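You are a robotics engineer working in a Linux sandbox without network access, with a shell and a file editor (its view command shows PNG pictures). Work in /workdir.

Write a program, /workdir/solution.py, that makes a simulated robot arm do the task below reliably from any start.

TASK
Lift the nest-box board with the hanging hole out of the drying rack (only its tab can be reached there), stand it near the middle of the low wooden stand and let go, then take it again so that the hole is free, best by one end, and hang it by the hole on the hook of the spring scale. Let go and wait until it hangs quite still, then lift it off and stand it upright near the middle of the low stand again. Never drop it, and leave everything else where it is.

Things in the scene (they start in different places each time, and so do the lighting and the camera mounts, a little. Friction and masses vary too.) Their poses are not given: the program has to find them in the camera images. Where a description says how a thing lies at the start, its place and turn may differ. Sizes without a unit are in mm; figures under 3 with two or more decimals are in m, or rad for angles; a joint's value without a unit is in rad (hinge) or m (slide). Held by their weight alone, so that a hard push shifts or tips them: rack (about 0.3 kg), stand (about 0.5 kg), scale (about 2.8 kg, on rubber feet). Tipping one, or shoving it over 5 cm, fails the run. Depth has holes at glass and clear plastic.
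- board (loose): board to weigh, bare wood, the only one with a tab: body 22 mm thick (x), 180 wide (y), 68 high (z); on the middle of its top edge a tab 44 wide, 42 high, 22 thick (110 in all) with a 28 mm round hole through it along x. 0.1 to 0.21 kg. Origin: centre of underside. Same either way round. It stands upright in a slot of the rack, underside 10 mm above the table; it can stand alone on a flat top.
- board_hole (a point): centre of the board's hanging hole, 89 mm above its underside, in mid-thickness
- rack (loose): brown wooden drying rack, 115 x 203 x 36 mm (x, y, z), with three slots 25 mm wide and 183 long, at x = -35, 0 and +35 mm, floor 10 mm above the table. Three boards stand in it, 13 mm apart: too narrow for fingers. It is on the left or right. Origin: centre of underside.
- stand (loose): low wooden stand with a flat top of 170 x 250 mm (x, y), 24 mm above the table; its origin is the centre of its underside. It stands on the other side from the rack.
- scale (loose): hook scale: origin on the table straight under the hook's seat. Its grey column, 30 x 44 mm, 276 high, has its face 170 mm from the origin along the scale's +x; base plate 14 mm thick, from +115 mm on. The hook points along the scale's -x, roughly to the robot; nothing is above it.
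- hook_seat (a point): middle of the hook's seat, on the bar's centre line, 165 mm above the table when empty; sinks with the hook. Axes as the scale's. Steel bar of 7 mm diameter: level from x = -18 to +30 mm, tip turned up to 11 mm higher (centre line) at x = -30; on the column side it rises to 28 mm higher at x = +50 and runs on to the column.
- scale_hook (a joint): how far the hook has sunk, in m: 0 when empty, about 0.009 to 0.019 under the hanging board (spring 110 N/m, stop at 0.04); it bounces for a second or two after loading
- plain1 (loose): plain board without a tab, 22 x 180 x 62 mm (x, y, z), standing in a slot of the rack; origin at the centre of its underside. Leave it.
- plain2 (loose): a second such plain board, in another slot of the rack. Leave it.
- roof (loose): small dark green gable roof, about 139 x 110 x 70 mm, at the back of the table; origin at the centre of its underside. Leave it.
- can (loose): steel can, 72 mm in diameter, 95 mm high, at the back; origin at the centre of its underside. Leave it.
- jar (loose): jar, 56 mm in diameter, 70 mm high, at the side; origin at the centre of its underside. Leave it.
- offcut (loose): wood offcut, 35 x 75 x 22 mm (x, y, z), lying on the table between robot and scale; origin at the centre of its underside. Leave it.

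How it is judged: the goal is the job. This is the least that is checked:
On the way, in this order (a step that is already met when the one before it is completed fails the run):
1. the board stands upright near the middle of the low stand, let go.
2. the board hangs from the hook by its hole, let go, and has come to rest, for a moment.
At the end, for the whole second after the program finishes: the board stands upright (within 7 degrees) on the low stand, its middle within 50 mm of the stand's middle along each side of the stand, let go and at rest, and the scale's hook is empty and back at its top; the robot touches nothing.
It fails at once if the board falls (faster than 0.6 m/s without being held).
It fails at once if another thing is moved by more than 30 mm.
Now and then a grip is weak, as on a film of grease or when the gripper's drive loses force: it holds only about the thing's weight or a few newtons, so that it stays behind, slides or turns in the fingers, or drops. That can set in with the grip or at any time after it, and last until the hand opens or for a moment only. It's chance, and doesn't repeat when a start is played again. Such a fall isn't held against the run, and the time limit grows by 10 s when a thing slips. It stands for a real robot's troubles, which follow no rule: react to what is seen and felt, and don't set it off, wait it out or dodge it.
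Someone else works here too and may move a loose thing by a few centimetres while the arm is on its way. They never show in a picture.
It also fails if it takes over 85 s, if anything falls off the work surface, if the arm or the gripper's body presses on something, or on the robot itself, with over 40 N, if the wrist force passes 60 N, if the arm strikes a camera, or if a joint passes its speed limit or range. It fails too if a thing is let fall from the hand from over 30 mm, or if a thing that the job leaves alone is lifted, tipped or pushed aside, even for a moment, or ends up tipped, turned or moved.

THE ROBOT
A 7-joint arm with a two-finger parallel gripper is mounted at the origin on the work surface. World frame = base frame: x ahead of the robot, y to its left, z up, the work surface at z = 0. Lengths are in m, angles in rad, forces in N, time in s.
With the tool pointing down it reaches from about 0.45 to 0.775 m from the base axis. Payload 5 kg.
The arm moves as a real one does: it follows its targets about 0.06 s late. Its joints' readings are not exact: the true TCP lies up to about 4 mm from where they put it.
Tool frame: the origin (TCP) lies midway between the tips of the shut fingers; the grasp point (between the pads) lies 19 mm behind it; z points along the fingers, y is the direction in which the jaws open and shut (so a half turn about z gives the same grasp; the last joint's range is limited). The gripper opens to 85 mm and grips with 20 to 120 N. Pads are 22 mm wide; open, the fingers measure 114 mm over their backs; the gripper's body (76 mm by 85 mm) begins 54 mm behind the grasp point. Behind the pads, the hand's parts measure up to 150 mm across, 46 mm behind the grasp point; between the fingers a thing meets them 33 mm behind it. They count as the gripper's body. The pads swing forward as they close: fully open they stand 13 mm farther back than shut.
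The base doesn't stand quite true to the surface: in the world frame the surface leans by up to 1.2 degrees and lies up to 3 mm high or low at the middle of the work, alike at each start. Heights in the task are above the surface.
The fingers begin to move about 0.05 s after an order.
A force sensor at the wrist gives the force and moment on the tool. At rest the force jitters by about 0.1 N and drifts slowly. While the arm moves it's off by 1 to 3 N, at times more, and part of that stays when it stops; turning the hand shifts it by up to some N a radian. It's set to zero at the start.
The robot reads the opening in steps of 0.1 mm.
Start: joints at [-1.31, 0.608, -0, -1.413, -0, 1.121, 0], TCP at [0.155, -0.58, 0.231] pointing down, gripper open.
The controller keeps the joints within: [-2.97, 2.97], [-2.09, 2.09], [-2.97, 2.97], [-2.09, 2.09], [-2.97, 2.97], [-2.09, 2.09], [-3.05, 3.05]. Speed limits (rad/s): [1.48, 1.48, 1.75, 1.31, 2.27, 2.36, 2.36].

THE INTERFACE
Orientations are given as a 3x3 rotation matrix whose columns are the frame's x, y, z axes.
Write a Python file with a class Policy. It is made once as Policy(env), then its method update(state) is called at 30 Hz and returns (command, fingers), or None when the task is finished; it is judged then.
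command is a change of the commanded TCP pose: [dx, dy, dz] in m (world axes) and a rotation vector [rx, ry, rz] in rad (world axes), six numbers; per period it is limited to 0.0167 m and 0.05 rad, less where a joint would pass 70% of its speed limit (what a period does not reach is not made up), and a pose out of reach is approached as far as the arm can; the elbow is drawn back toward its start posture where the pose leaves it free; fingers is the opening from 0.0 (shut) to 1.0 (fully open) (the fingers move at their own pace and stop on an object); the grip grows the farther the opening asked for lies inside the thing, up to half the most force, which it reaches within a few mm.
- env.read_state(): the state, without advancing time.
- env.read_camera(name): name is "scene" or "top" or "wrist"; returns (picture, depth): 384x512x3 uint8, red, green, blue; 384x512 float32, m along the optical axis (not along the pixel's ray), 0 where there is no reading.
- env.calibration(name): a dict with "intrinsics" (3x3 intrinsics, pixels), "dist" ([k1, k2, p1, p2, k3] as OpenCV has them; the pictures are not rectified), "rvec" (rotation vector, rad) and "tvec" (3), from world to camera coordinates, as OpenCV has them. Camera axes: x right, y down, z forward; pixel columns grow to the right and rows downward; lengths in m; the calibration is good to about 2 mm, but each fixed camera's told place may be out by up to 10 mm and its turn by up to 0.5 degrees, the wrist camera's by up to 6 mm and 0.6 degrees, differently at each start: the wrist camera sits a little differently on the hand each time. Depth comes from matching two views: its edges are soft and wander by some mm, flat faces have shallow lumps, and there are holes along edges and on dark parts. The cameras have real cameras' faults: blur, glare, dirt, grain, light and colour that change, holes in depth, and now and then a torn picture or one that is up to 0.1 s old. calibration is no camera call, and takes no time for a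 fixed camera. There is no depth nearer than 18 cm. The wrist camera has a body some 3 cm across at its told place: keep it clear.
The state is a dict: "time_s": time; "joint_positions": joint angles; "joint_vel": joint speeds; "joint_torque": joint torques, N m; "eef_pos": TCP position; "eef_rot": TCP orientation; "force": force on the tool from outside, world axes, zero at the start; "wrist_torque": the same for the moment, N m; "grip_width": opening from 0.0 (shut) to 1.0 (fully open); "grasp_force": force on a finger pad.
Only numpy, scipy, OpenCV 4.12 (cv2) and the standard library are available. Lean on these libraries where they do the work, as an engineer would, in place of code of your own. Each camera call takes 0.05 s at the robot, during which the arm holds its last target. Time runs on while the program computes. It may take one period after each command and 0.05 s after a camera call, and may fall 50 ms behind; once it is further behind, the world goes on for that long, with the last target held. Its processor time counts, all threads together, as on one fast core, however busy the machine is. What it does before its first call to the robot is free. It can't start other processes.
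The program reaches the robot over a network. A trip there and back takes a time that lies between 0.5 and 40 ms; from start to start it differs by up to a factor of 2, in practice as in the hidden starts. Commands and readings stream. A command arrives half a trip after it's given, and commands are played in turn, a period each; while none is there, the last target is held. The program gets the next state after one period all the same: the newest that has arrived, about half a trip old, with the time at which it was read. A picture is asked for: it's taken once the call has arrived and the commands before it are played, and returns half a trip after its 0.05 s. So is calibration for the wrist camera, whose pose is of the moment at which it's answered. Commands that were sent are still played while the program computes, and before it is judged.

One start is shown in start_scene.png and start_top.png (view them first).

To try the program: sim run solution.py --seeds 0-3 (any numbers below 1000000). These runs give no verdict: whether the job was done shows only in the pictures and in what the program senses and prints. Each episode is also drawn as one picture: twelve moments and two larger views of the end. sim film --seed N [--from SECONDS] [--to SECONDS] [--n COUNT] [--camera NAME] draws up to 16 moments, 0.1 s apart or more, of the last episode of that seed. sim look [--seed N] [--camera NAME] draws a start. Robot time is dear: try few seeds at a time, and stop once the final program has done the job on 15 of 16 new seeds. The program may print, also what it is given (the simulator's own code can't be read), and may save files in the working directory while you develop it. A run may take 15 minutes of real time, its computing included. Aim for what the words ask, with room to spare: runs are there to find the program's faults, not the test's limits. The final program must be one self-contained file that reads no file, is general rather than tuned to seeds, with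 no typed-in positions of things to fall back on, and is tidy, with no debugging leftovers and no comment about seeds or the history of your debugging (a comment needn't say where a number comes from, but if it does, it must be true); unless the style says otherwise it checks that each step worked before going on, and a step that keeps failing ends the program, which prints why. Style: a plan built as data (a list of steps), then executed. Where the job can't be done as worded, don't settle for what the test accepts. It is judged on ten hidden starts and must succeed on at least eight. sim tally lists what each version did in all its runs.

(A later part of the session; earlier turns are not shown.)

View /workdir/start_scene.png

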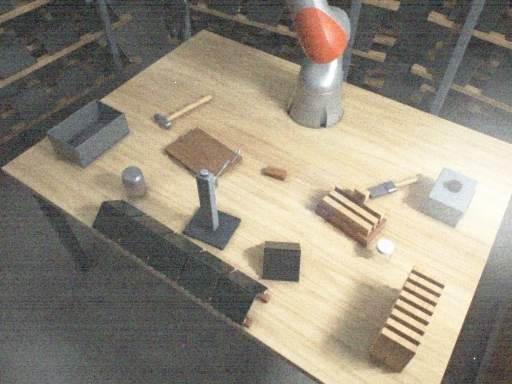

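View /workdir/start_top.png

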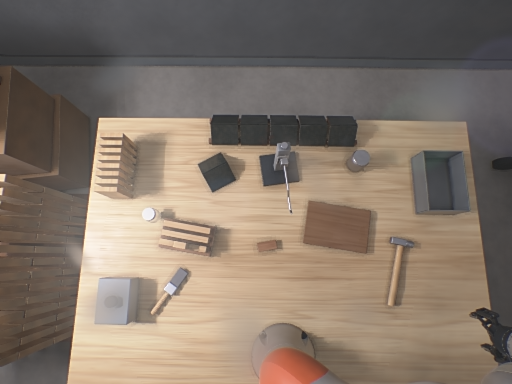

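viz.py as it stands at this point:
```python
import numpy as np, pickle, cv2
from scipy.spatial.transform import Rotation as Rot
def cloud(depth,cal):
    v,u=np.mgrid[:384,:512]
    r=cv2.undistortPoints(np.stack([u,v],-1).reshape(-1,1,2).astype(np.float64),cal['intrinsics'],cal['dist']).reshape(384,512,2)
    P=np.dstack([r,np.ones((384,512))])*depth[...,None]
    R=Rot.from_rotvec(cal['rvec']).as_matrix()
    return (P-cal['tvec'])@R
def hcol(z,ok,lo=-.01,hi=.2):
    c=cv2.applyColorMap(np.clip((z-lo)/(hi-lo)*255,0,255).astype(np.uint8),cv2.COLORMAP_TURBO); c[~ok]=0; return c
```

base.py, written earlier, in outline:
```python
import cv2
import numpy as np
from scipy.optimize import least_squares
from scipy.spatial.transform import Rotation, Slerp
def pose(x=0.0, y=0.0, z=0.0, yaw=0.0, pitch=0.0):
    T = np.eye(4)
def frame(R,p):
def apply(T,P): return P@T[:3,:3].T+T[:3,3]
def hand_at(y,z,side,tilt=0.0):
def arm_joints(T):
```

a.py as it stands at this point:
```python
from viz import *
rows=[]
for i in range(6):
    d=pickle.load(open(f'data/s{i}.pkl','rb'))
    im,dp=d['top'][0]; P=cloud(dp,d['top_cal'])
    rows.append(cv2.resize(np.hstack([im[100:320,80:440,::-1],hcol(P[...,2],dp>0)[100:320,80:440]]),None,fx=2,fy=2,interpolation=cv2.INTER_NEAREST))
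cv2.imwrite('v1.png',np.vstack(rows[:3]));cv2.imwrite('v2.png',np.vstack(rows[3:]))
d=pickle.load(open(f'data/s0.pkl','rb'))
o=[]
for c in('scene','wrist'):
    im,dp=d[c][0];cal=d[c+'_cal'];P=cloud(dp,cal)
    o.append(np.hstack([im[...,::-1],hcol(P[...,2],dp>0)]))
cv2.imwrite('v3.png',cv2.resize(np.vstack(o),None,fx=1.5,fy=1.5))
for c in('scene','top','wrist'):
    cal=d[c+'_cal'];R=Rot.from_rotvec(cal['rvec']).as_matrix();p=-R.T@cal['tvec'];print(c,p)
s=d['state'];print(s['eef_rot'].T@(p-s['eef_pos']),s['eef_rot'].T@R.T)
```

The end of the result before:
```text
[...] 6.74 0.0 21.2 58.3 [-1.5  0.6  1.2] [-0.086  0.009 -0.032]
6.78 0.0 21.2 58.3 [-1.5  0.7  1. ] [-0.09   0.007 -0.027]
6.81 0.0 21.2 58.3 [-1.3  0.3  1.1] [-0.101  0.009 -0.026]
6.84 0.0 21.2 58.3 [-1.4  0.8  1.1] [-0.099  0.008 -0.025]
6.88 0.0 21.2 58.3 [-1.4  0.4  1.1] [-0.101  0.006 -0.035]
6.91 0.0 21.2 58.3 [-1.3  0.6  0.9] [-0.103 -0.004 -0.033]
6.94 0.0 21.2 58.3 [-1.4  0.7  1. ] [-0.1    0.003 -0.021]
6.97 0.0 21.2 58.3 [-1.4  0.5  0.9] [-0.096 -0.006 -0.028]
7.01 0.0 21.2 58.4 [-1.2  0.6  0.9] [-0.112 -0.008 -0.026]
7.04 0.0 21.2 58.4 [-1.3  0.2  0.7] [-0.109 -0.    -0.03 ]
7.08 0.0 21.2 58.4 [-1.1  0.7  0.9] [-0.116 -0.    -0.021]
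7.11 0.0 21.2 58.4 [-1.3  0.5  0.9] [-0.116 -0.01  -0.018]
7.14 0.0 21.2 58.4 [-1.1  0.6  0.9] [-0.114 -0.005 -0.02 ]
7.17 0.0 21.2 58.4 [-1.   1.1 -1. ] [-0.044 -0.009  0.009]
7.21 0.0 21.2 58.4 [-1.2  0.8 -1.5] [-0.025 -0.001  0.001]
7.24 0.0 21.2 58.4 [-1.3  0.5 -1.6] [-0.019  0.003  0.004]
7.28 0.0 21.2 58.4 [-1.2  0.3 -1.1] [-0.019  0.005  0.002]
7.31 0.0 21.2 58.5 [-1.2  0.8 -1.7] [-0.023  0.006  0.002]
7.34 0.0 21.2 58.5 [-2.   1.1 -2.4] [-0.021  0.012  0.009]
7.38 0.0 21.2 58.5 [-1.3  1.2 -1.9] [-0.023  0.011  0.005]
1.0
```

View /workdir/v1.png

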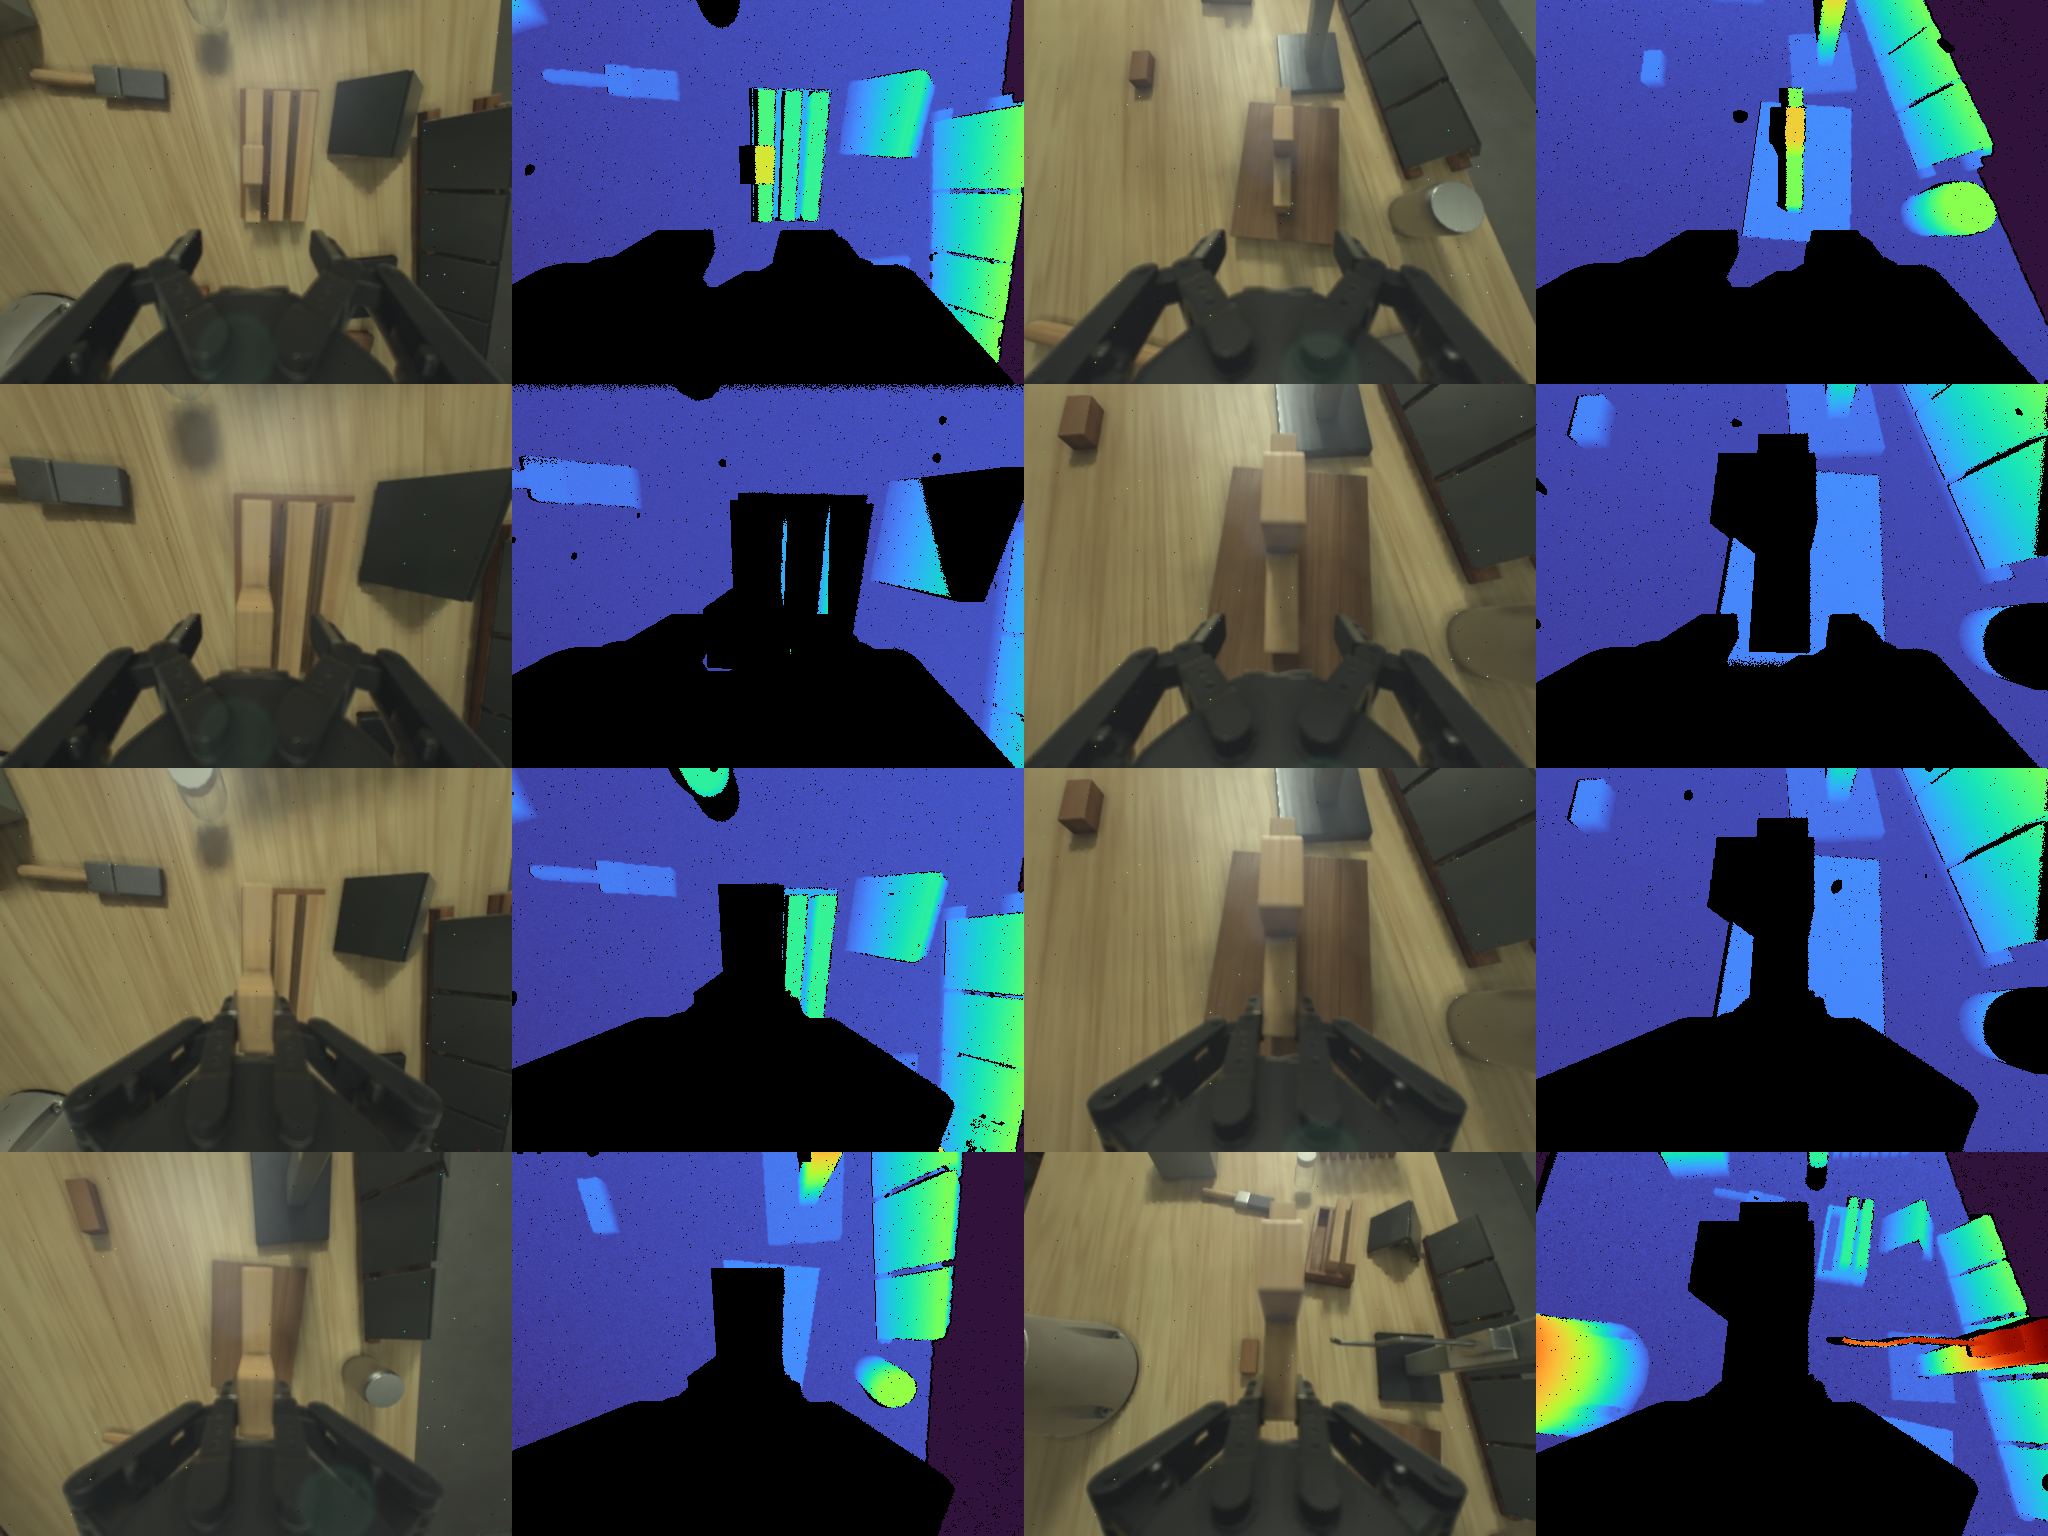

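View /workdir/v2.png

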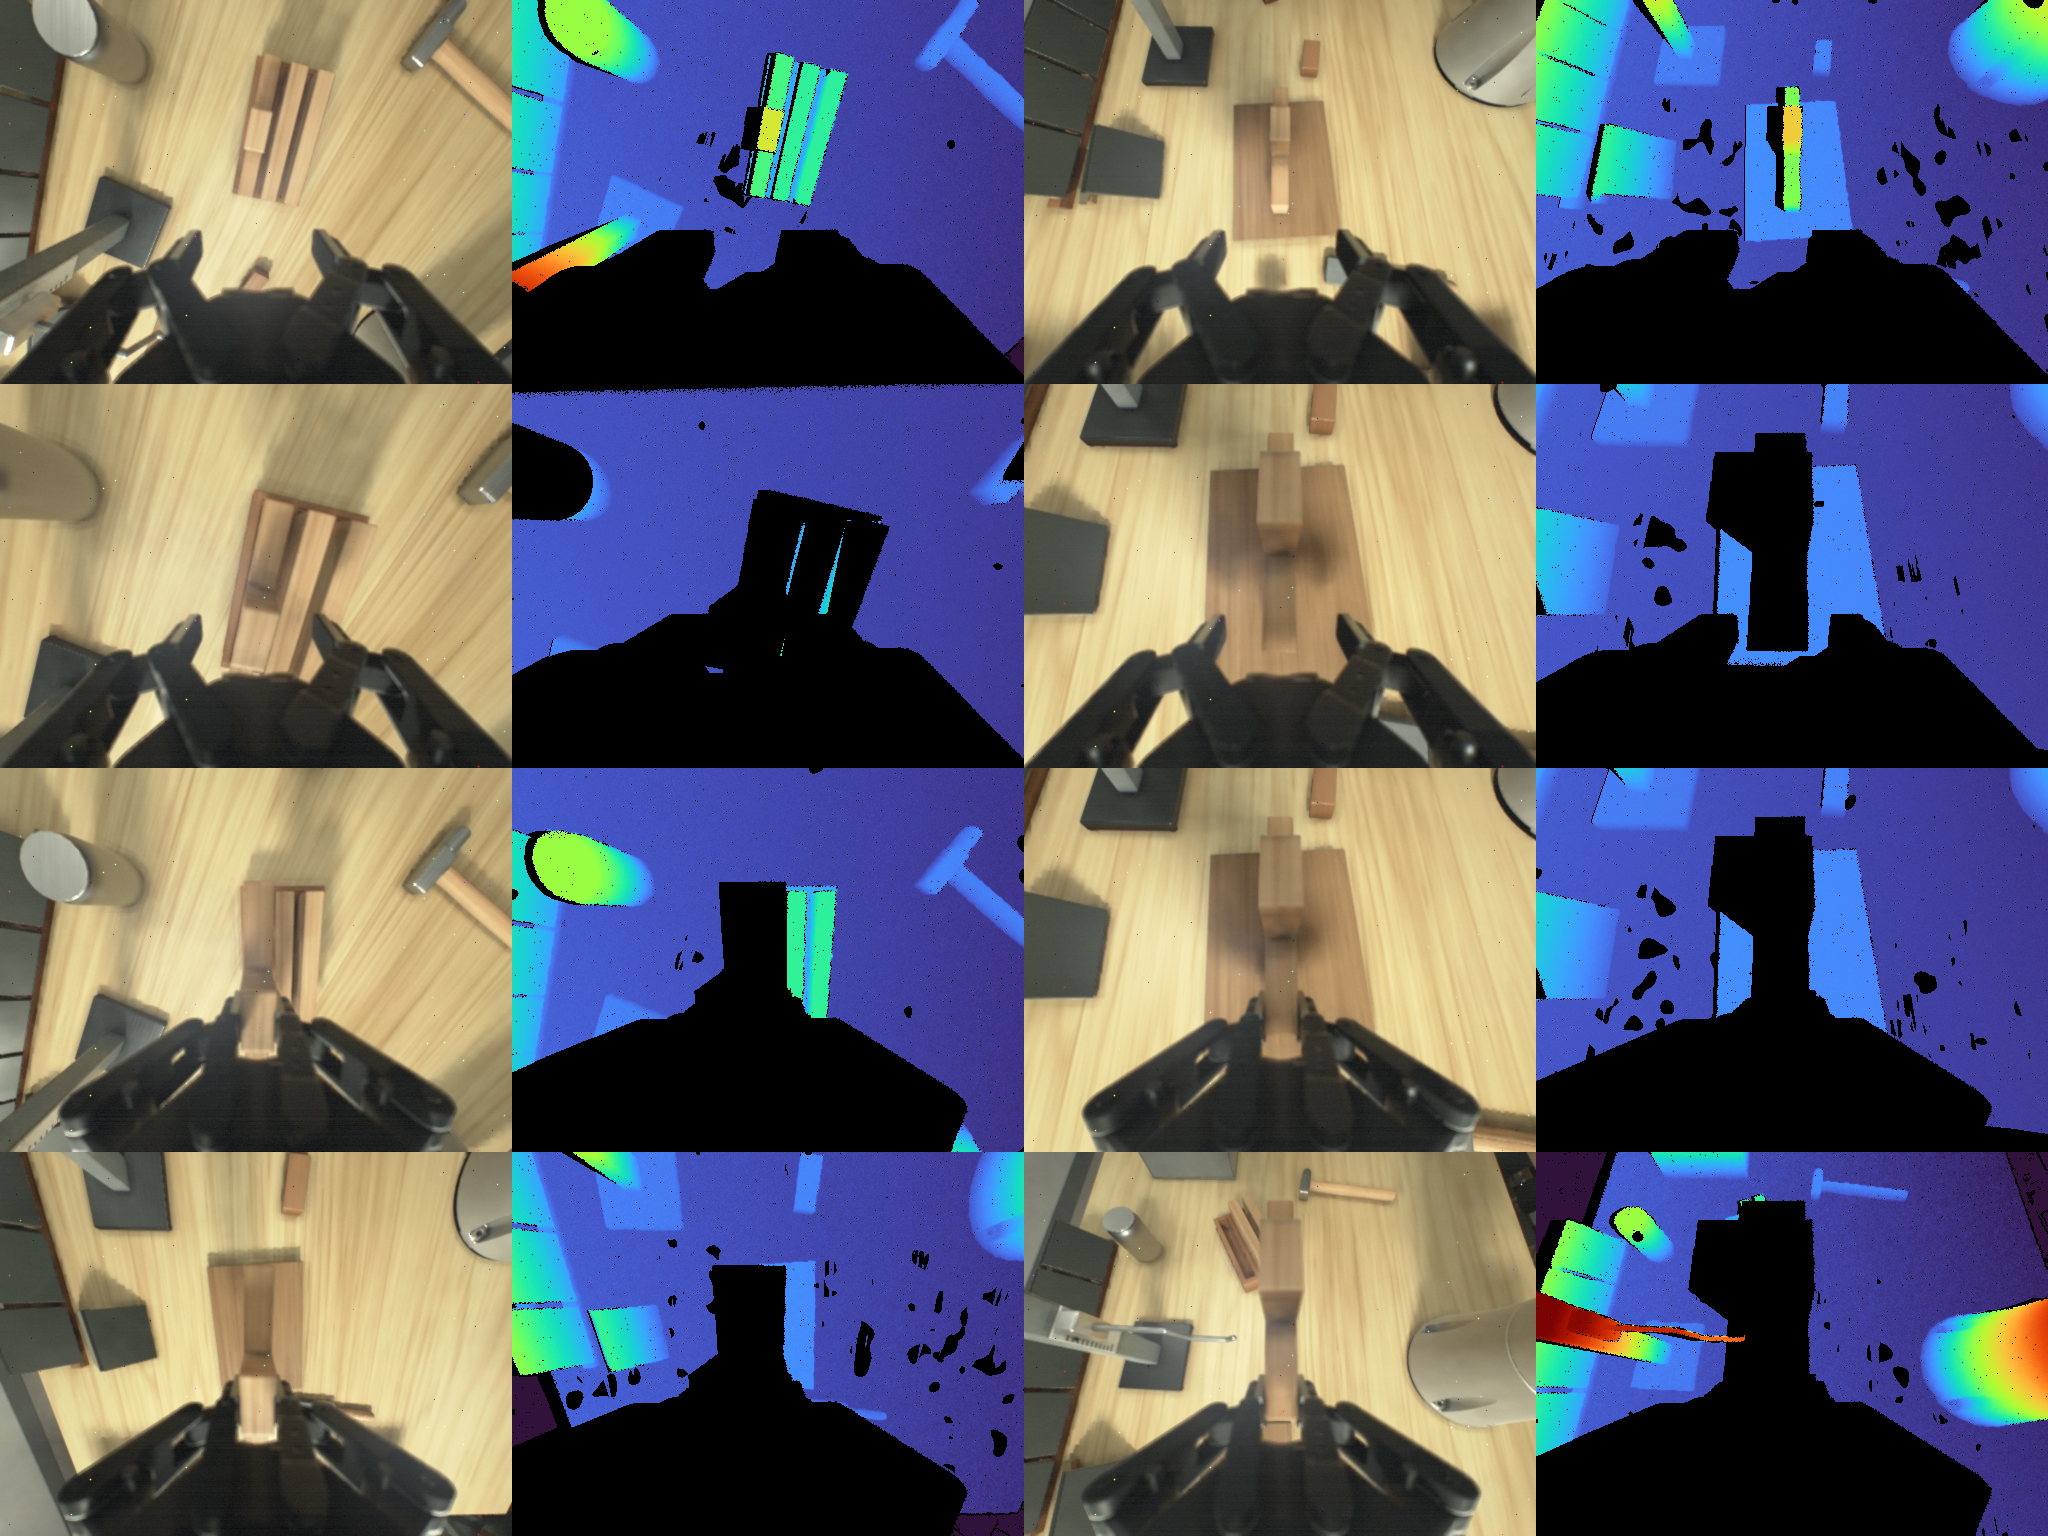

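```bash
cd /workdir; cat > e.py <<'E'
from viz import *
from base import *
np.set_printoptions(precision=2,suppress=True,linewidth=160)
V,log,info=pickle.load(open('data/e6.pkl','rb'))
for st,c,f in log:
    if 12.2<st['time_s']<13.0 or 14.6<st['time_s']<15.3: print(round(st['time_s'],2),st['eef_pos']*1e3,c[2,3]*1e3,st['force'],st['grip_width']*85)
def pads(ims,dp,K,Tc):
    g=cv2.GaussianBlur(np.max([im.astype(np.float32)[...,0] for im in ims],0),(0,0),.8)
    valid=cv2.medianBlur((dp>0).astype(np.uint8),5)
    out=[]
    for sgn in(-1,1):
        p=apply(inv(Tc),np.array([0.011,sgn*.0425,-.013]));u,v=(K@p/p[2])[:2]
        cols=slice(int(u)-35,int(u)-15)
        col=valid[int(v)-20:int(v)+25,cols]
        tip=int(v)-20+np.median(col.sum(0))-.5
        rows=g[int(tip)+12:int(tip)+21].mean(0);d=-sgn*np.gradient(rows)
        w=np.arange(int(u)-18,int(u)+22);i=w[np.argmax(d[w])]
        e=i+.5*(d[i-1]-d[i+1])/(d[i-1]-2*d[i]+d[i+1])
        out+=[tip,e]
    return np.array(out)
for f in [f's{i}' for i in range(6)]+['e6','e7']:
    d=pickle.load(open(f'data/{f}.pkl','rb'))
    for v in ([d] if f[0]=='s' else [d[0][n] for n in('start','rack','board')]):
        cal=v['wrist_cal'];Tc=inv(frame(v['state']['eef_rot'],v['state']['eef_pos']))@inv(frame(Rot.from_rotvec(cal['rvec']).as_matrix(),cal['tvec']))
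        o=pads([x[0] for x in v['wrist']],v['wrist'][0][1],cal['intrinsics'],Tc)
        P=cloud(v['wrist'][0][1],cal);c=inv(frame(Rot.from_rotvec(cal['rvec']).as_matrix(),cal['tvec']))[:3,3]
        Q=P[(v['wrist'][0][1]>0)&(np.hypot(P[...,0]-c[0],P[...,1]-c[1])<.25)&(abs(P[...,2])<.03)][::7]
        A=np.c_[Q[:,:2],np.ones(len(Q))];k=np.array([0,0,np.percentile(Q[:,2],30)])
        for tol in(.012,.006,.004,.003):m=abs(A@k-Q[:,2])<tol;k=np.linalg.lstsq(A[m],Q[m,2],rcond=None)[0]
        print(f,o,'mid',(o[1]+o[3])/2,'sep',o[3]-o[1],Tc[:3,3]*1e3,'plane',np.degrees(k[:2]),c[:2],round(k@[*c[:2],1]*1e3,1))
E
python3 e.py
```

```text
12.21 [ 604.96 -246.76  234.93] 234.36058947702134 [-0.89  0.85 -1.45] 21.152459016393443
12.24 [ 604.97 -246.74  234.89] 233.1106751010438 [-0.88  0.78 -0.8 ] 21.152459016393443
12.28 [ 605.03 -246.72  234.59] 231.2358035370775 [-1.02  0.44 -0.05] 21.152459016393443
12.31 [ 605.06 -246.76  233.78] 228.73597478512238 [-0.7   0.65  0.02] 21.152459016393443
12.34 [ 605.09 -246.79  232.37] 225.6111888451785 [-0.79  0.59  0.28] 21.152459016393443
12.38 [ 605.13 -246.79  230.34] 221.86144571724586 [-1.03  1.03  0.12] 21.152459016393443
12.41 [ 605.12 -246.77  227.61] 217.48674540132444 [-1.35  1.12  0.34] 21.152459016393443
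12.44 [ 605.19 -246.77  224.34] 212.48708789741426 [-0.47  0.62  0.38] 21.152459016393443
12.47 [ 605.25 -246.76  220.42] 207.48743039350404 [-1.18  0.18  0.32] 21.152459016393443
12.51 [ 605.31 -246.75  215.9 ] 202.48777288959383 [-0.52 -0.16 -0.24] 21.152459016393443
12.54 [ 605.33 -246.71  211.02] 197.4881153856836 [-1.11  0.51 -1.1 ] 21.152459016393443
12.57 [ 605.35 -246.67  206.01] 192.48845788177346 [-0.58  0.85 -1.57] 21.152459016393443
12.61 [ 605.38 -246.64  200.98] 187.48880037786327 [-1.15 -0.09 -1.35] 21.152459016393443
12.64 [ 605.42 -246.61  195.95] 182.48914287395306 [-1.54  0.37 -0.18] 21.152459016393443
12.68 [ 605.47 -246.59  190.94] 177.48948537004287 [-1.31  0.65 -0.58] 21.152459016393443
12.71 [ 605.52 -246.57  185.94] 172.48982786613269 [-0.89  0.37 -0.28] 21.152459016393443
12.74 [ 605.57 -246.55  180.93] 167.4901703622225 [-0.61  1.06 -0.59] 21.152459016393443
12.78 [ 605.63 -246.53  175.94] 162.49051285831231 [-0.45  1.64 -1.03] 21.152459016393443
12.81 [ 605.68 -246.51  170.93] 157.49085535440213 [-1.24  1.16 -0.15] 21.152459016393443
12.84 [ 605.74 -246.49  165.93] 152.49119785049194 [-0.63  1.87 -0.62] 21.152459016393443
12.88 [ 605.79 -246.47  160.93] 147.49154034658176 [-1.31  1.85 -0.6 ] 21.152459016393443
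12.91 [ 605.84 -246.44  155.93] 142.49188284267154 [-1.26  1.06 -1.33] 21.152459016393443
12.94 [ 605.9  -246.43  150.93] 137.4922253387614 [-1.12  0.82 -0.68] 21.152459016393443
12.97 [ 605.95 -246.41  145.93] 132.4925678348512 [-1.08  0.65 -1.23] 21.152459016393443
14.61 [ 606.46 -246.2    97.54] 96.24505093150225 [-0.82  1.1  -0.88] 21.152459016393443
14.64 [ 606.47 -246.2    97.04] 95.74508518111124 [-1.    1.37 -0.91] 21.152459016393443
14.68 [ 606.48 -246.2    96.54] 95.24511943072021 [-0.87  1.13 -1.21] 21.152459016393443
14.71 [ 606.48 -246.2    96.04] 94.7451536803292 [-0.66  1.14 -1.16] 21.152459016393443
14.74 [ 606.48 -246.19   95.54] 94.24518792993818 [-0.93  0.98 -0.85] 21.152459016393443
14.78 [ 606.49 -246.19   95.04] 93.74522217954716 [-1.16  0.97 -0.91] 21.152459016393443
14.81 [ 606.49 -246.19   94.54] 93.24525642915614 [-1.07  0.89 -1.41] 21.152459016393443
14.84 [ 606.5  -246.19   94.04] 92.74529067876512 [-1.16  0.65 -1.37] 21.152459016393443
14.88 [ 606.51 -246.19   93.55] 92.2453249283741 [-1.45  0.1   2.34] 21.152459016393443
14.91 [ 606.59 -246.25   93.22] 91.74535917798309 [-4.78  1.96 19.46] 21.152459016393443
14.94 [ 606.7  -246.27   93.13] 91.74535917798309 [-8.02  2.94 31.86] 21.152459016393443
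14.97 [ 606.78 -246.3    93.06] 91.74535917798309 [-10.46   3.9   40.66] 21.152459016393443
15.01 [ 606.87 -246.33   93.06] 91.74535917798309 [-9.61  3.99 39.09] 21.152459016393443
15.04 [ 606.96 -246.36   93.07] 91.74535917798309 [-9.03  3.61 38.03] 21.152459016393443
15.07 [ 606.98 -246.37   93.08] 91.74535917798309 [-9.12  3.78 37.43] 21.152459016393443
15.11 [ 606.99 -246.38   93.08] 91.74535917798309 [-9.13  3.9  37.03] 21.152459016393443
15.14 [ 606.99 -246.37   93.08] 91.74535917798309 [-8.76  3.86 37.17] 21.152459016393443
15.18 [ 607.   -246.37   93.08] 91.74535917798309 [-9.1   4.   36.76] 21.152459016393443
15.21 [ 607.   -246.37   93.08] 91.74535917798309 [-8.85  3.8  37.07] 21.152459016393443
15.24 [ 607.   -246.37   93.08] 91.74535917798309 [-9.06  3.73 37.07] 21.152459016393443
15.28 [ 606.99 -246.37   93.08] 91.74535917798309 [-9.11  3.74 36.94] 21.152459016393443
s0 [229.5  202.12 229.5  309.01] mid 255.56570844817907 sep 106.8982926402241 [  70.8     2.67 -143.07] plane [0.41 0.4 ] [ 0.17 -0.65] -7.1
s1 [228.5  194.68 227.5  303.73] mid 249.20695580542088 sep 109.04617729783058 [  70.8     2.67 -143.07] plane [0.75 0.67] [ 0.17 -0.65] -8.4
s2 [225.5  198.92 225.5  309.74] mid 254.3272446244955 sep 110.82031366229057 [  70.8     2.67 -143.07] plane [0.89 0.71] [ 0.17 -0.65] -6.9
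s3 [229.5  201.8  229.5  311.16] mid 256.47722313553095 sep 109.35986436903477 [  70.8     2.67 -143.07] plane [1.1 0.7] [ 0.17 -0.65] -6.2
s4 [217.5  202.1  218.5  310.04] mid 256.0662033781409 sep 107.938959851861 [  70.8     2.67 -143.07] plane [0.62 0.43] [ 0.17 -0.65] -9.6
s5 [220.5  201.45 220.5  307.19] mid 254.3196136057377 sep 105.74028593301773 [  70.8     2.67 -143.07] plane [0.75 0.68] [ 0.17 -0.65] -12.9
e6 [229.5  202.13 229.5  309.02] mid 255.57213615998626 sep 106.88920115679502 [  70.8     2.67 -143.07] plane [0.42 0.38] [ 0.17 -0.65] -7.1
e6 [229.5  201.75 229.5  309.12] mid 255.43594999983907 sep 107.370495416224 [  70.83    2.65 -143.11] plane [ 0.58 -0.01] [0.56 0.32] -0.4
e6 [229.5  201.74 229.5  309.22] mid 255.47806725651026 sep 107.47415347397327 [  70.83    2.68 -143.08] plane [0.32 0.45] [ 0.58 -0.38] -3.2
e7 [229.5  201.79 229.5  311.15] mid 256.46756882965565 sep 109.35501834750175 [  70.8     2.67 -143.07] plane [1.1  0.72] [ 0.17 -0.65] -6.2
e7 [229.5  201.91 229.5  311.22] mid 256.563275128603 sep 109.31440535187721 [  70.77    2.63 -143.09] plane [0.81 0.64] [ 0.5  -0.27] -1.3
e7 [220.5  200.89 229.5  311.45] mid 256.17382379993796 sep 110.56118936091661 [  70.81    2.66 -143.08] plane [ 1.02 -0.01] [0.46 0.37] -1.6
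```

```bash
cd /workdir; cat > p1.py <<'E'
"""Weigh a nest-box board: rack -> stand -> hook of the spring scale -> stand.

The job is the list PLAN at the end of this file. Each step is a generator that
yields one command per period, checks its own result and raises StepFailed if it
is wrong. After a failure the board is put down and looked for, and RESUME says
which steps lead on from where it is.

Poses are 4x4 matrices in the table frame: the world frame, levelled to the table.
"""
from collections import Counter, namedtuple

import cv2
import numpy as np
from scipy import ndimage
from scipy.optimize import least_squares
from scipy.spatial.transform import Rotation, Slerp
from scipy.special import expit

cv2.setNumThreads(1)
inv = np.linalg.inv

# The things (m). A face is a level rectangle: its size along x and y, and its height.
Face = namedtuple("Face", "x y z")
BODY = Face(0.022, 0.180, 0.068)
TAB = Face(0.022, 0.044, 0.110)
STAND = Face(0.170, 0.250, 0.024)
HOLE_HEIGHT = 0.089
HOLE_RADIUS = 0.014
BOARD_WEIGHTS = (1.0, 2.1)
SLOT_FLOOR = 0.010
SEAT_HEIGHT = 0.165
BAR_RADIUS = 0.0035
BAR_LINE = np.array([[-0.030, 0, 0.011], [-0.018, 0, 0], [0.030, 0, 0], [0.050, 0, 0.028], [0.170, 0, 0.028]])
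COLUMN = Face(0.030, 0.044, 0.276)
COLUMN_FROM_SEAT = 0.185
SPRING = 110.0

# The robot.
RATE = 30.0
MAX_OPENING = 0.085
GRASP_BEHIND_TCP = 0.019
OPEN_PAD_TIP = np.array([0.011, MAX_OPENING / 2, -0.013])  # its corner on the camera's side
SHOULDER_HEIGHT, UPPER_ARM, FOREARM, WRIST_TO_TCP = 0.36, 0.42, 0.40, 0.2994


class StepFailed(Exception):
    """A step did not work; the message says why."""


def require(condition, reason):
    if not condition:
        raise StepFailed(reason)


# ---------------------------------------------------------------- geometry

def frame(rotation, position):
    T = np.eye(4)
    T[:3, :3], T[:3, 3] = rotation, position
    return T


def pose(x=0.0, y=0.0, z=0.0, yaw=0.0, pitch=0.0):
    return frame(Rotation.from_euler("ZY", [yaw, pitch]).as_matrix(), (x, y, z))


def apply(T, points):
    return np.asarray(points) @ T[:3, :3].T + T[:3, 3]


def yaw_of(T):
    return np.arctan2(T[1, 0], T[0, 0])


def bearing(T):
    return np.arctan2(T[1, 3], T[0, 3])


def fold(angle):
    """The same direction give or take a half turn, within a quarter turn of zero."""
    return (angle + np.pi / 2) % np.pi - np.pi / 2


def outside(face, xy):
    """Signed distance of points from a face's outline, negative within it."""
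    return np.max(np.abs(xy) - [face.x / 2, face.y / 2], axis=-1)


def distance_to_bar(points):
    """Distance of points, given in the hook seat's frame, from the bar's centre line."""
    start, along = BAR_LINE[:-1], np.diff(BAR_LINE, axis=0)
    offset = points[:, None] - start
    share = np.clip((offset * along).sum(-1) / (along * along).sum(-1), 0, 1)
    return np.linalg.norm(offset - share[..., None] * along, axis=-1).min(1)


# ---------------------------------------------------------------- vision

def fit_table(points):
    """Coefficients (a, b, c) of the table's plane z = a x + b y + c."""
    x, y, z = points.T
    points = points[(np.abs(z) < 0.04) & (x > 0.1) & (x < 0.85) & (np.abs(y) < 0.7)]
    require(len(points) > 100, "the table is not in the picture")
    A, z = np.c_[points[:, :2], np.ones(len(points))], points[:, 2]
    plane = np.array([0, 0, np.percentile(z, 30)])
    for tolerance in (0.012, 0.012, 0.006, 0.004, 0.003):
        near = np.abs(A @ plane - z) < tolerance
        plane = np.linalg.lstsq(A[near], z[near], rcond=None)[0]
    return plane


class View:
    """A depth picture as points, with their heights above the table seen in it."""

    def __init__(self, depth, rays, intrinsics, camera):
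        self.depth, self.intrinsics, self.camera = depth, intrinsics, camera
        self.valid = depth > 0
        self.rays = rays @ camera[:3, :3].T.astype(np.float32)
        self.points = self.rays * depth[..., None] + camera[:3, 3].astype(np.float32)
        self.table = fit_table(self.points[::4, ::4][self.valid[::4, ::4]])
        self.height = self.points[..., 2] - self.points[..., :2] @ self.table[:2] - self.table[2]

    def table_z(self, xy):
        return self.table @ [xy[0], xy[1], 1]

    def crossings(self, z, mask):
        """Where the rays of the masked pixels cross the level z."""
        rays, origin = self.rays[mask], self.camera[:3, 3]
        return origin[:2] + rays[:, :2] * ((z - origin[2]) / rays[:, 2:])

    def near(self, T, radius):
        """Mask of the pixels that show something within radius of the vertical through T."""
        return self.valid & (np.hypot(self.points[..., 0] - T[0, 3], self.points[..., 1] - T[1, 3]) < radius)

    def sees_through(self, points):
        """For each point, whether something well behind it is seen in its place."""
        local = apply(inv(self.camera), points)
        u, v = np.rint((local @ self.intrinsics.T)[:, :2] / local[:, 2:]).T
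        return ndimage.map_coordinates(self.depth, [v, u], order=0) > local[:, 2] + 0.010


def blobs(mask, thinnest):
    """The connected parts of a mask that are at least so many pixels thick, largest first."""
    mask = cv2.morphologyEx(mask.astype(np.uint8), cv2.MORPH_CLOSE, np.ones((2, 2)), anchor=(0, 0))
    mask = ndimage.binary_opening(mask, np.ones((thinnest, thinnest)))
    count, labels, stats, _ = cv2.connectedComponentsWithStats(mask.astype(np.uint8))
    return [labels == i for i in sorted(range(1, count), key=lambda i: -stats[i, cv2.CC_STAT_AREA])]


def bounding_box(xy):
    """Centre, (short, long) sides and direction of the short side of the box round the points."""
    centre, sides, angle = cv2.minAreaRect((xy * 1000).astype(np.float32))
    yaw = fold(np.radians(angle) + (np.pi / 2 if sides[0] > sides[1] else 0))
    return np.array(centre) / 1000, np.sort(sides) / 1000, yaw


def fit_faces(view, guess, faces, blurs):
    """Shift and turn a guessed pose until the faces cover the pixels seen at their heights."""
    params = np.array([guess[0, 3], guess[1, 3], yaw_of(guess)])
    around = view.near(guess, 0.3)
    z = view.points[around][:, 2]
    samples = []
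    for face in faces:
        level = guess[2, 3] + face.z
        unhidden = z < level + 0.005
        samples.append((face, view.crossings(level, around)[unhidden], z[unhidden] > level - 0.004))

    def distance(p, face, xy):
        c, s = np.cos(p[2]), np.sin(p[2])
        return outside(face, (xy - p[:2]) @ np.array([[c, -s], [s, c]]))

    def residuals(p, rims, blur):
        return np.concatenate([expit(-distance(p, face, xy) / blur) - on_face for face, xy, on_face in rims])

    for blur in blurs:
        rims = []
        for face, xy, on_face in samples:
            rim = np.flatnonzero(np.abs(distance(params, face, xy)) < 6 * blur)
            require(len(rim) > 50, "too little of the thing is in the picture")
            rim = rim[::1 + len(rim) // 3000]
            rims.append((face, xy[rim], on_face[rim]))
        params = least_squares(residuals, params, args=(rims, blur), x_scale=[1, 1, 10], max_nfev=15).x
    for face, xy, on_face in samples:
        within = distance(params, face, xy) < -0.003
        require(within.sum() > 30 and on_face[within].mean() > 0.75, "the thing's shape does not match the picture")
    return pose(*params[:2], guess[2, 3], params[2])


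def survey_stand(view):
    for blob in blobs(view.valid & (np.abs(view.height - STAND.z) < 0.008), 5):
        centre, sides, yaw = bounding_box(view.points[blob & view.valid][:, :2])
        if np.all(np.abs(sides - STAND[:2]) < 0.03):
            return pose(*centre, 0, yaw)
    raise StepFailed("the stand was not found")


def survey_rack(view):
    """Pose of the board in the rack: a tab on top of a block of three boards."""
    for blob in blobs(view.valid & (view.height > 0.03) & (view.height < 0.14), 3):
        points, height = view.points[blob & view.valid][:, :2], view.height[blob & view.valid]
        tops, tab = points[height > 0.06], points[height > 0.1]
        if len(tab) < 20:
            continue
        _, sides, yaw = bounding_box(tops)
        if np.all(np.abs(sides - (0.095, BODY.y)) < 0.025) and np.all(bounding_box(tab)[1] < (0.04, 0.07)):
            return pose(*tab.mean(0), SLOT_FLOOR, yaw)
    raise StepFailed("the board was not found in the rack")


def survey_scale(view):
    """Pose of the hook's seat, from the column's top and the streak the bar leaves in the depth."""
    for blob in blobs(view.valid & (np.abs(view.height - COLUMN.z) < 0.022), 2):
        centre, sides, _ = bounding_box(view.points[blob & view.valid][:, :2])
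        if not (0.015 < sides[0] and sides[1] < 0.07 and centre[0] > 0):
            continue
        streak = (~view.valid | (view.height > 0.12)) & (view.rays[..., 2] < 0)
        offset = centre - view.crossings(view.table_z(centre) + SEAT_HEIGHT + 0.02, streak)
        length, angle = np.hypot(*offset.T), np.arctan2(offset[:, 1], offset[:, 0])
        on_bar = (length > 0.08) & (length < 0.21) & (np.abs(angle - np.arctan2(centre[1], centre[0])) < 0.7)
        if on_bar.sum() > 20:
            return pose(*centre, SEAT_HEIGHT, np.median(angle[on_bar])) @ pose(-COLUMN_FROM_SEAT)
    raise StepFailed("the scale was not found")


def locate_board(view, guess):
    """Pose of the upright board, from a close view of its tab and top edge."""
    z = view.points[..., 2]
    tabs = blobs(view.near(guess, 0.09) & (np.abs(z - guess[2, 3] - TAB.z) < 0.016), 9)
    require(tabs, "the board's tab is not where it should be")
    tab = view.points[tabs[0] & view.valid]
    top = np.percentile(tab[:, 2], 65)
    centre = np.r_[tab[tab[:, 2] > top - 0.004, :2].mean(0), top - TAB.z]
    edge = view.points[view.near(pose(*centre), BODY.y / 2) & (np.abs(z - centre[2] - BODY.z) < 0.004)]
    turned = [pose(*centre, yaw_of(guess) + turn) for turn in np.linspace(-0.5, 0.5, 41)]
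    best = max(turned, key=lambda T: np.sum(outside(BODY, apply(inv(T), edge)[:, :2]) < 0))
    return fit_faces(view, best, (BODY, TAB), (0.0015, 0.001))


def locate_stand(view, guess):
    level = pose(guess[0, 3], guess[1, 3], view.table_z(guess[:2, 3]), yaw_of(guess))
    top = view.points[view.near(guess, 0.1) & (np.abs(view.height - STAND.z) < 0.006)]
    require(len(top) > 200, "the stand is not where it should be")
    level[2, 3] = np.median(top[:, 2]) - STAND.z
    return fit_faces(view, level, (STAND,), (0.012, 0.005, 0.002))


def locate_hook(view, guess):
    """Pose of the empty hook's seat, by fitting the bar's shape to a close view."""
    points = view.points[view.near(guess, 0.2) & (np.abs(view.height - SEAT_HEIGHT - 0.016) < 0.024)]
    x, y, _ = apply(inv(guess), points).T
    points = points[(x > -0.1) & (np.abs(y) < 0.08)]
    require(len(points) > 100, "the hook is not in the picture")

    def residuals(p, points):
        return distance_to_bar(apply(inv(pose(*p)), points)) - BAR_RADIUS

    tip_first = points[np.argsort(apply(inv(guess), points)[:, 0])]
    tip = np.median(tip_first[:20], axis=0)
    bar = tip_first[np.linalg.norm(tip_first - tip, axis=1) < 0.14]
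    vx, vy = cv2.fitLine(bar[:, :2].astype(np.float32), cv2.DIST_HUBER, 0.002, 1e-4, 1e-4)[:2, 0]
    yaw = fold(np.arctan2(vy, vx))
    start = apply(pose(*tip[:2], view.table_z(tip) + SEAT_HEIGHT, yaw), [-BAR_LINE[0, 0], 0, 0])
    fit = least_squares(residuals, np.r_[start, yaw], args=(bar,), loss="cauchy", f_scale=0.002,
                        x_scale=[1, 1, 1, 10], max_nfev=25)
    require(len(bar) > 100 and np.mean(np.abs(fit.fun) < 0.003) > 0.7, "the hook's shape does not match the picture")
    return pose(*fit.x)


def wrist_camera_offset(picture, depth, intrinsics, mount):
    """How far the wrist camera sits from its told place (tool frame), from where it sees the open pads."""
    red = cv2.GaussianBlur(picture[..., 0].astype(np.float32), (0, 0), 0.8)
    valid = cv2.medianBlur((depth > 0).astype(np.uint8), 5)
    corners = OPEN_PAD_TIP * [[1, -1, 1], [1, 1, 1]]
    rims = corners * [-0.3, 1, 1]

    def pixels(points, offset=np.zeros(3)):
        seen = apply(inv(mount), points - offset) @ intrinsics.T
        return seen[:, :2] / seen[:, 2:]

    # The fingers are too near to have depth, so the readings end at the row of their tips.
    tip_row = max(v - 20.5 + np.percentile(valid[v - 20:v + 25, u - 30:u - 15].sum(0), 70)
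                  for u, v in pixels(corners).astype(int))
    first = int(tip_row) + 12
    slope = np.gradient(red[first:first + 9].mean(0))
    rim_columns = []
    for (u, _), edge in zip(pixels(rims).astype(int), (slope, -slope)):
        i = u - 14 + np.argmax(edge[u - 14:u + 15])
        rim_columns.append(i + 0.5 * (edge[i - 1] - edge[i + 1]) / (edge[i - 1] - 2 * edge[i] + edge[i + 1]))
    return least_squares(lambda offset: np.r_[pixels(rims, offset)[:, 0] - rim_columns,
                                              pixels(corners, offset)[:, 1].mean() - tip_row], np.zeros(3)).x


E
cat > t1.py <<'E'
from p1 import *
import pickle,time
np.set_printoptions(precision=2,suppress=True,linewidth=160)
def rays(cal):
    v,u=np.mgrid[:384,:512]
    r=cv2.undistortPoints(np.stack([u,v],-1).reshape(-1,1,2).astype(np.float32),cal['intrinsics'],cal['dist']).reshape(384,512,2)
    return np.dstack([r,np.ones((384,512),np.float32)])
def cam(cal): return inv(frame(Rotation.from_rotvec(cal['rvec']).as_matrix(),cal['tvec']))
def mk(v,c,L=np.eye(4),off=None,i=0):
    cal=v[c+'_cal'];T=cam(cal)
    if off is not None:T[:3,3]+=v['state']['eef_rot']@off
    return View(v[c][i][1],rays(cal),cal['intrinsics'],inv(L)@T)
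def sh(T):return np.r_[T[:3,3]*1e3,np.degrees(yaw_of(T))]
if __name__=='__main__':
  for f in [f's{i}' for i in range(6)]+['e6','e7']:
    d=pickle.load(open(f'data/{f}.pkl','rb'));v=d if f[0]=='s' else d[0]['start']
    pl=np.mean([mk(v,c).table for c in('top','scene')],0)
    L=frame(Rotation.from_rotvec([pl[1],-pl[0],0]).as_matrix(),[0,0,-pl[0]*.55])
    top=mk(v,'top',L);t=time.time()
    a=[g(top) for g in(survey_stand,survey_rack,survey_scale)]
    Th=frame(v['state']['eef_rot'],v['state']['eef_pos'])
    off=wrist_camera_offset(*v['wrist'][0],v['wrist_cal']['intrinsics'],inv(Th)@cam(v['wrist_cal']))
    print(f,np.degrees(pl[:2]),*map(sh,a),'off',off*1e3,round(time.time()-t,2))
    if f[0]=='e':
        V=d[0]
        for i in(0,1):
            t=time.time()
            w=mk(V['rack'],'wrist',L,off,i);b=locate_board(w,a[1]);print(' rack',sh(b),w.table_z(b[:2,3])*1e3,time.time()-t)
            w=mk(V['stand'],'wrist',L,off,i);s=locate_stand(w,a[0]);print(' stand',sh(s),w.table_z(s[:2,3])*1e3)
            w=mk(V['board'],'wrist',L,off,i);s=locate_stand(w,a[0]);print(' stand',sh(s),w.table_z(s[:2,3])*1e3)
            b=locate_board(w,s@pose(z=.024));print(' board',sh(b),'placed',sh(inv(L)@d[2]['board']))
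            t=time.time();w=mk(V['scale'],'wrist',L,off,i);h=locate_hook(w,a[2]);print(' hook',sh(h),w.table_z(h[:2,3])*1e3,time.time()-t)
        p=apply(inv(h),w.points[w.valid]);p=p[(abs(p[:,1])<.03)&(p[:,2]>-.03)&(p[:,0]>-.06)&(p[:,0]<.2)]
        im=np.full((700,1400,3),255,np.uint8)
        for q in p: cv2.circle(im,(int(300+q[0]*5000),int(350-q[2]*5000)),1,(0,0,0),-1);cv2.circle(im,(int(300+q[0]*5000),int(570-q[1]*5000)),1,(255,0,0),-1)
        cv2.polylines(im,[np.c_[300+BAR_LINE[:,0]*5000,350-BAR_LINE[:,2]*5000].astype(np.int32)],False,(0,0,255));cv2.line(im,(0,570),(1400,570),(0,0,255))
        cv2.imwrite(f'{f}.png',im)
  cv2.imwrite('v1.png',np.vstack([cv2.imread('e6.png'),cv2.imread('e7.png')]))
E
python3 t1.py
```

View /workdir/v1.png

```text
s0 [0.83 0.36] [ 622.23 -240.73    0.    -14.64] [557.03 301.84  10.   -14.18] [549.44  -1.62 165.    -5.93] off [ 6.01 -0.96 -0.02] 0.02
s1 [0.69 0.47] [ 494.5  -215.55    0.     11.45] [521.03 387.31  10.    11.52] [485.45  89.11 165.    19.76] off [3.97 4.02 2.38] 0.03
s2 [ 0.74 -0.17] [490.58 190.83   0.   -11.02] [ 484.51 -360.1    10.      2.73] [435.09 -60.17 165.   -16.89] off [ 0.75 -0.06  3.91] 0.03
s3 [0.41 0.33] [472.94 250.8    0.     1.62] [ 516.67 -274.65   10.     12.1 ] [509.34 -11.06 165.    -2.46] off [ 4.49 -1.7   2.99] 0.03
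s4 [ 0.58 -0.  ] [484.69 271.24   0.   -15.23] [ 451.25 -324.03   10.     -6.55] [509.5  -59.46 165.   -11.95] off [-2.68 -1.41 -1.18] 0.03
s5 [0.47 0.16] [ 499.15 -207.36    0.    -10.83] [486.33 366.13  10.   -14.24] [443.81  12.35 165.    12.22] off [-0.01  0.06 -3.43] 0.02
e6 [0.83 0.38] [ 623.08 -239.9     0.    -15.01] [557.42 301.44  10.   -13.62] [546.5   -3.43 165.    -4.28] off [ 6.02 -0.97 -0.04] 0.02
 rack [546.84 298.7    7.4  -14.9 ] -2.3341666582445133 0.11016106605529785
 stand [ 602.05 -243.52   -0.52  -16.49] -0.137670350829854
 stand [ 620.55 -251.88    1.46  -16.31] 1.723821212116181
 board [ 610.35 -242.81   25.35  -12.13] placed [ 607.71 -245.74   21.54  -11.5 ]
 hook [530.9   -1.08 164.33  -7.25] 0.4839885023711493 0.037621259689331055
 rack [547.03 298.95   7.39 -14.76] -2.3842051116233067 0.10867047309875488
 stand [ 601.65 -243.1    -0.48  -16.33] -0.149627288252273
 stand [ 620.38 -251.96    1.49  -16.27] 1.7220696976718903
 board [ 610.34 -242.43   25.34  -12.16] placed [ 607.71 -245.74   21.54  -11.5 ]
 hook [530.88  -0.98 164.45  -7.24] 0.5383478799938415 0.04243350028991699
e7 [0.47 0.31] [473.1  251.75   0.     0.51] [ 517.08 -277.26   10.     12.66] [504.6  -10.52 165.    -0.92] off [ 4.49 -1.69  3.  ] 0.02
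 rack [ 511.18 -276.13    7.8    12.82] -2.419856940186327 0.11811208724975586
 stand [459.59 240.62  -4.23   1.49] -3.8654406675461868
 stand [460.46 238.56  -2.68   1.55] -2.504921870789559
 board [463.3  236.05  21.65  -1.72] placed [461.09 240.31  21.69  -1.62]
 hook [490.59 -14.99 164.66  -2.15] -0.8151298363885577 0.04635334014892578
 rack [ 511.28 -276.19    7.85   12.79] -2.4137739997397394 0.11671566963195801
 stand [459.7  240.52  -4.3    1.43] -3.856073409086883
 stand [460.44 238.84  -2.65   1.6 ] -2.542604767469213
 board [463.24 235.72  21.62  -1.77] placed [461.09 240.31  21.69  -1.62]
 hook [490.92 -14.73 164.64  -2.24] -0.7915987536216122 0.04645347595214844
```

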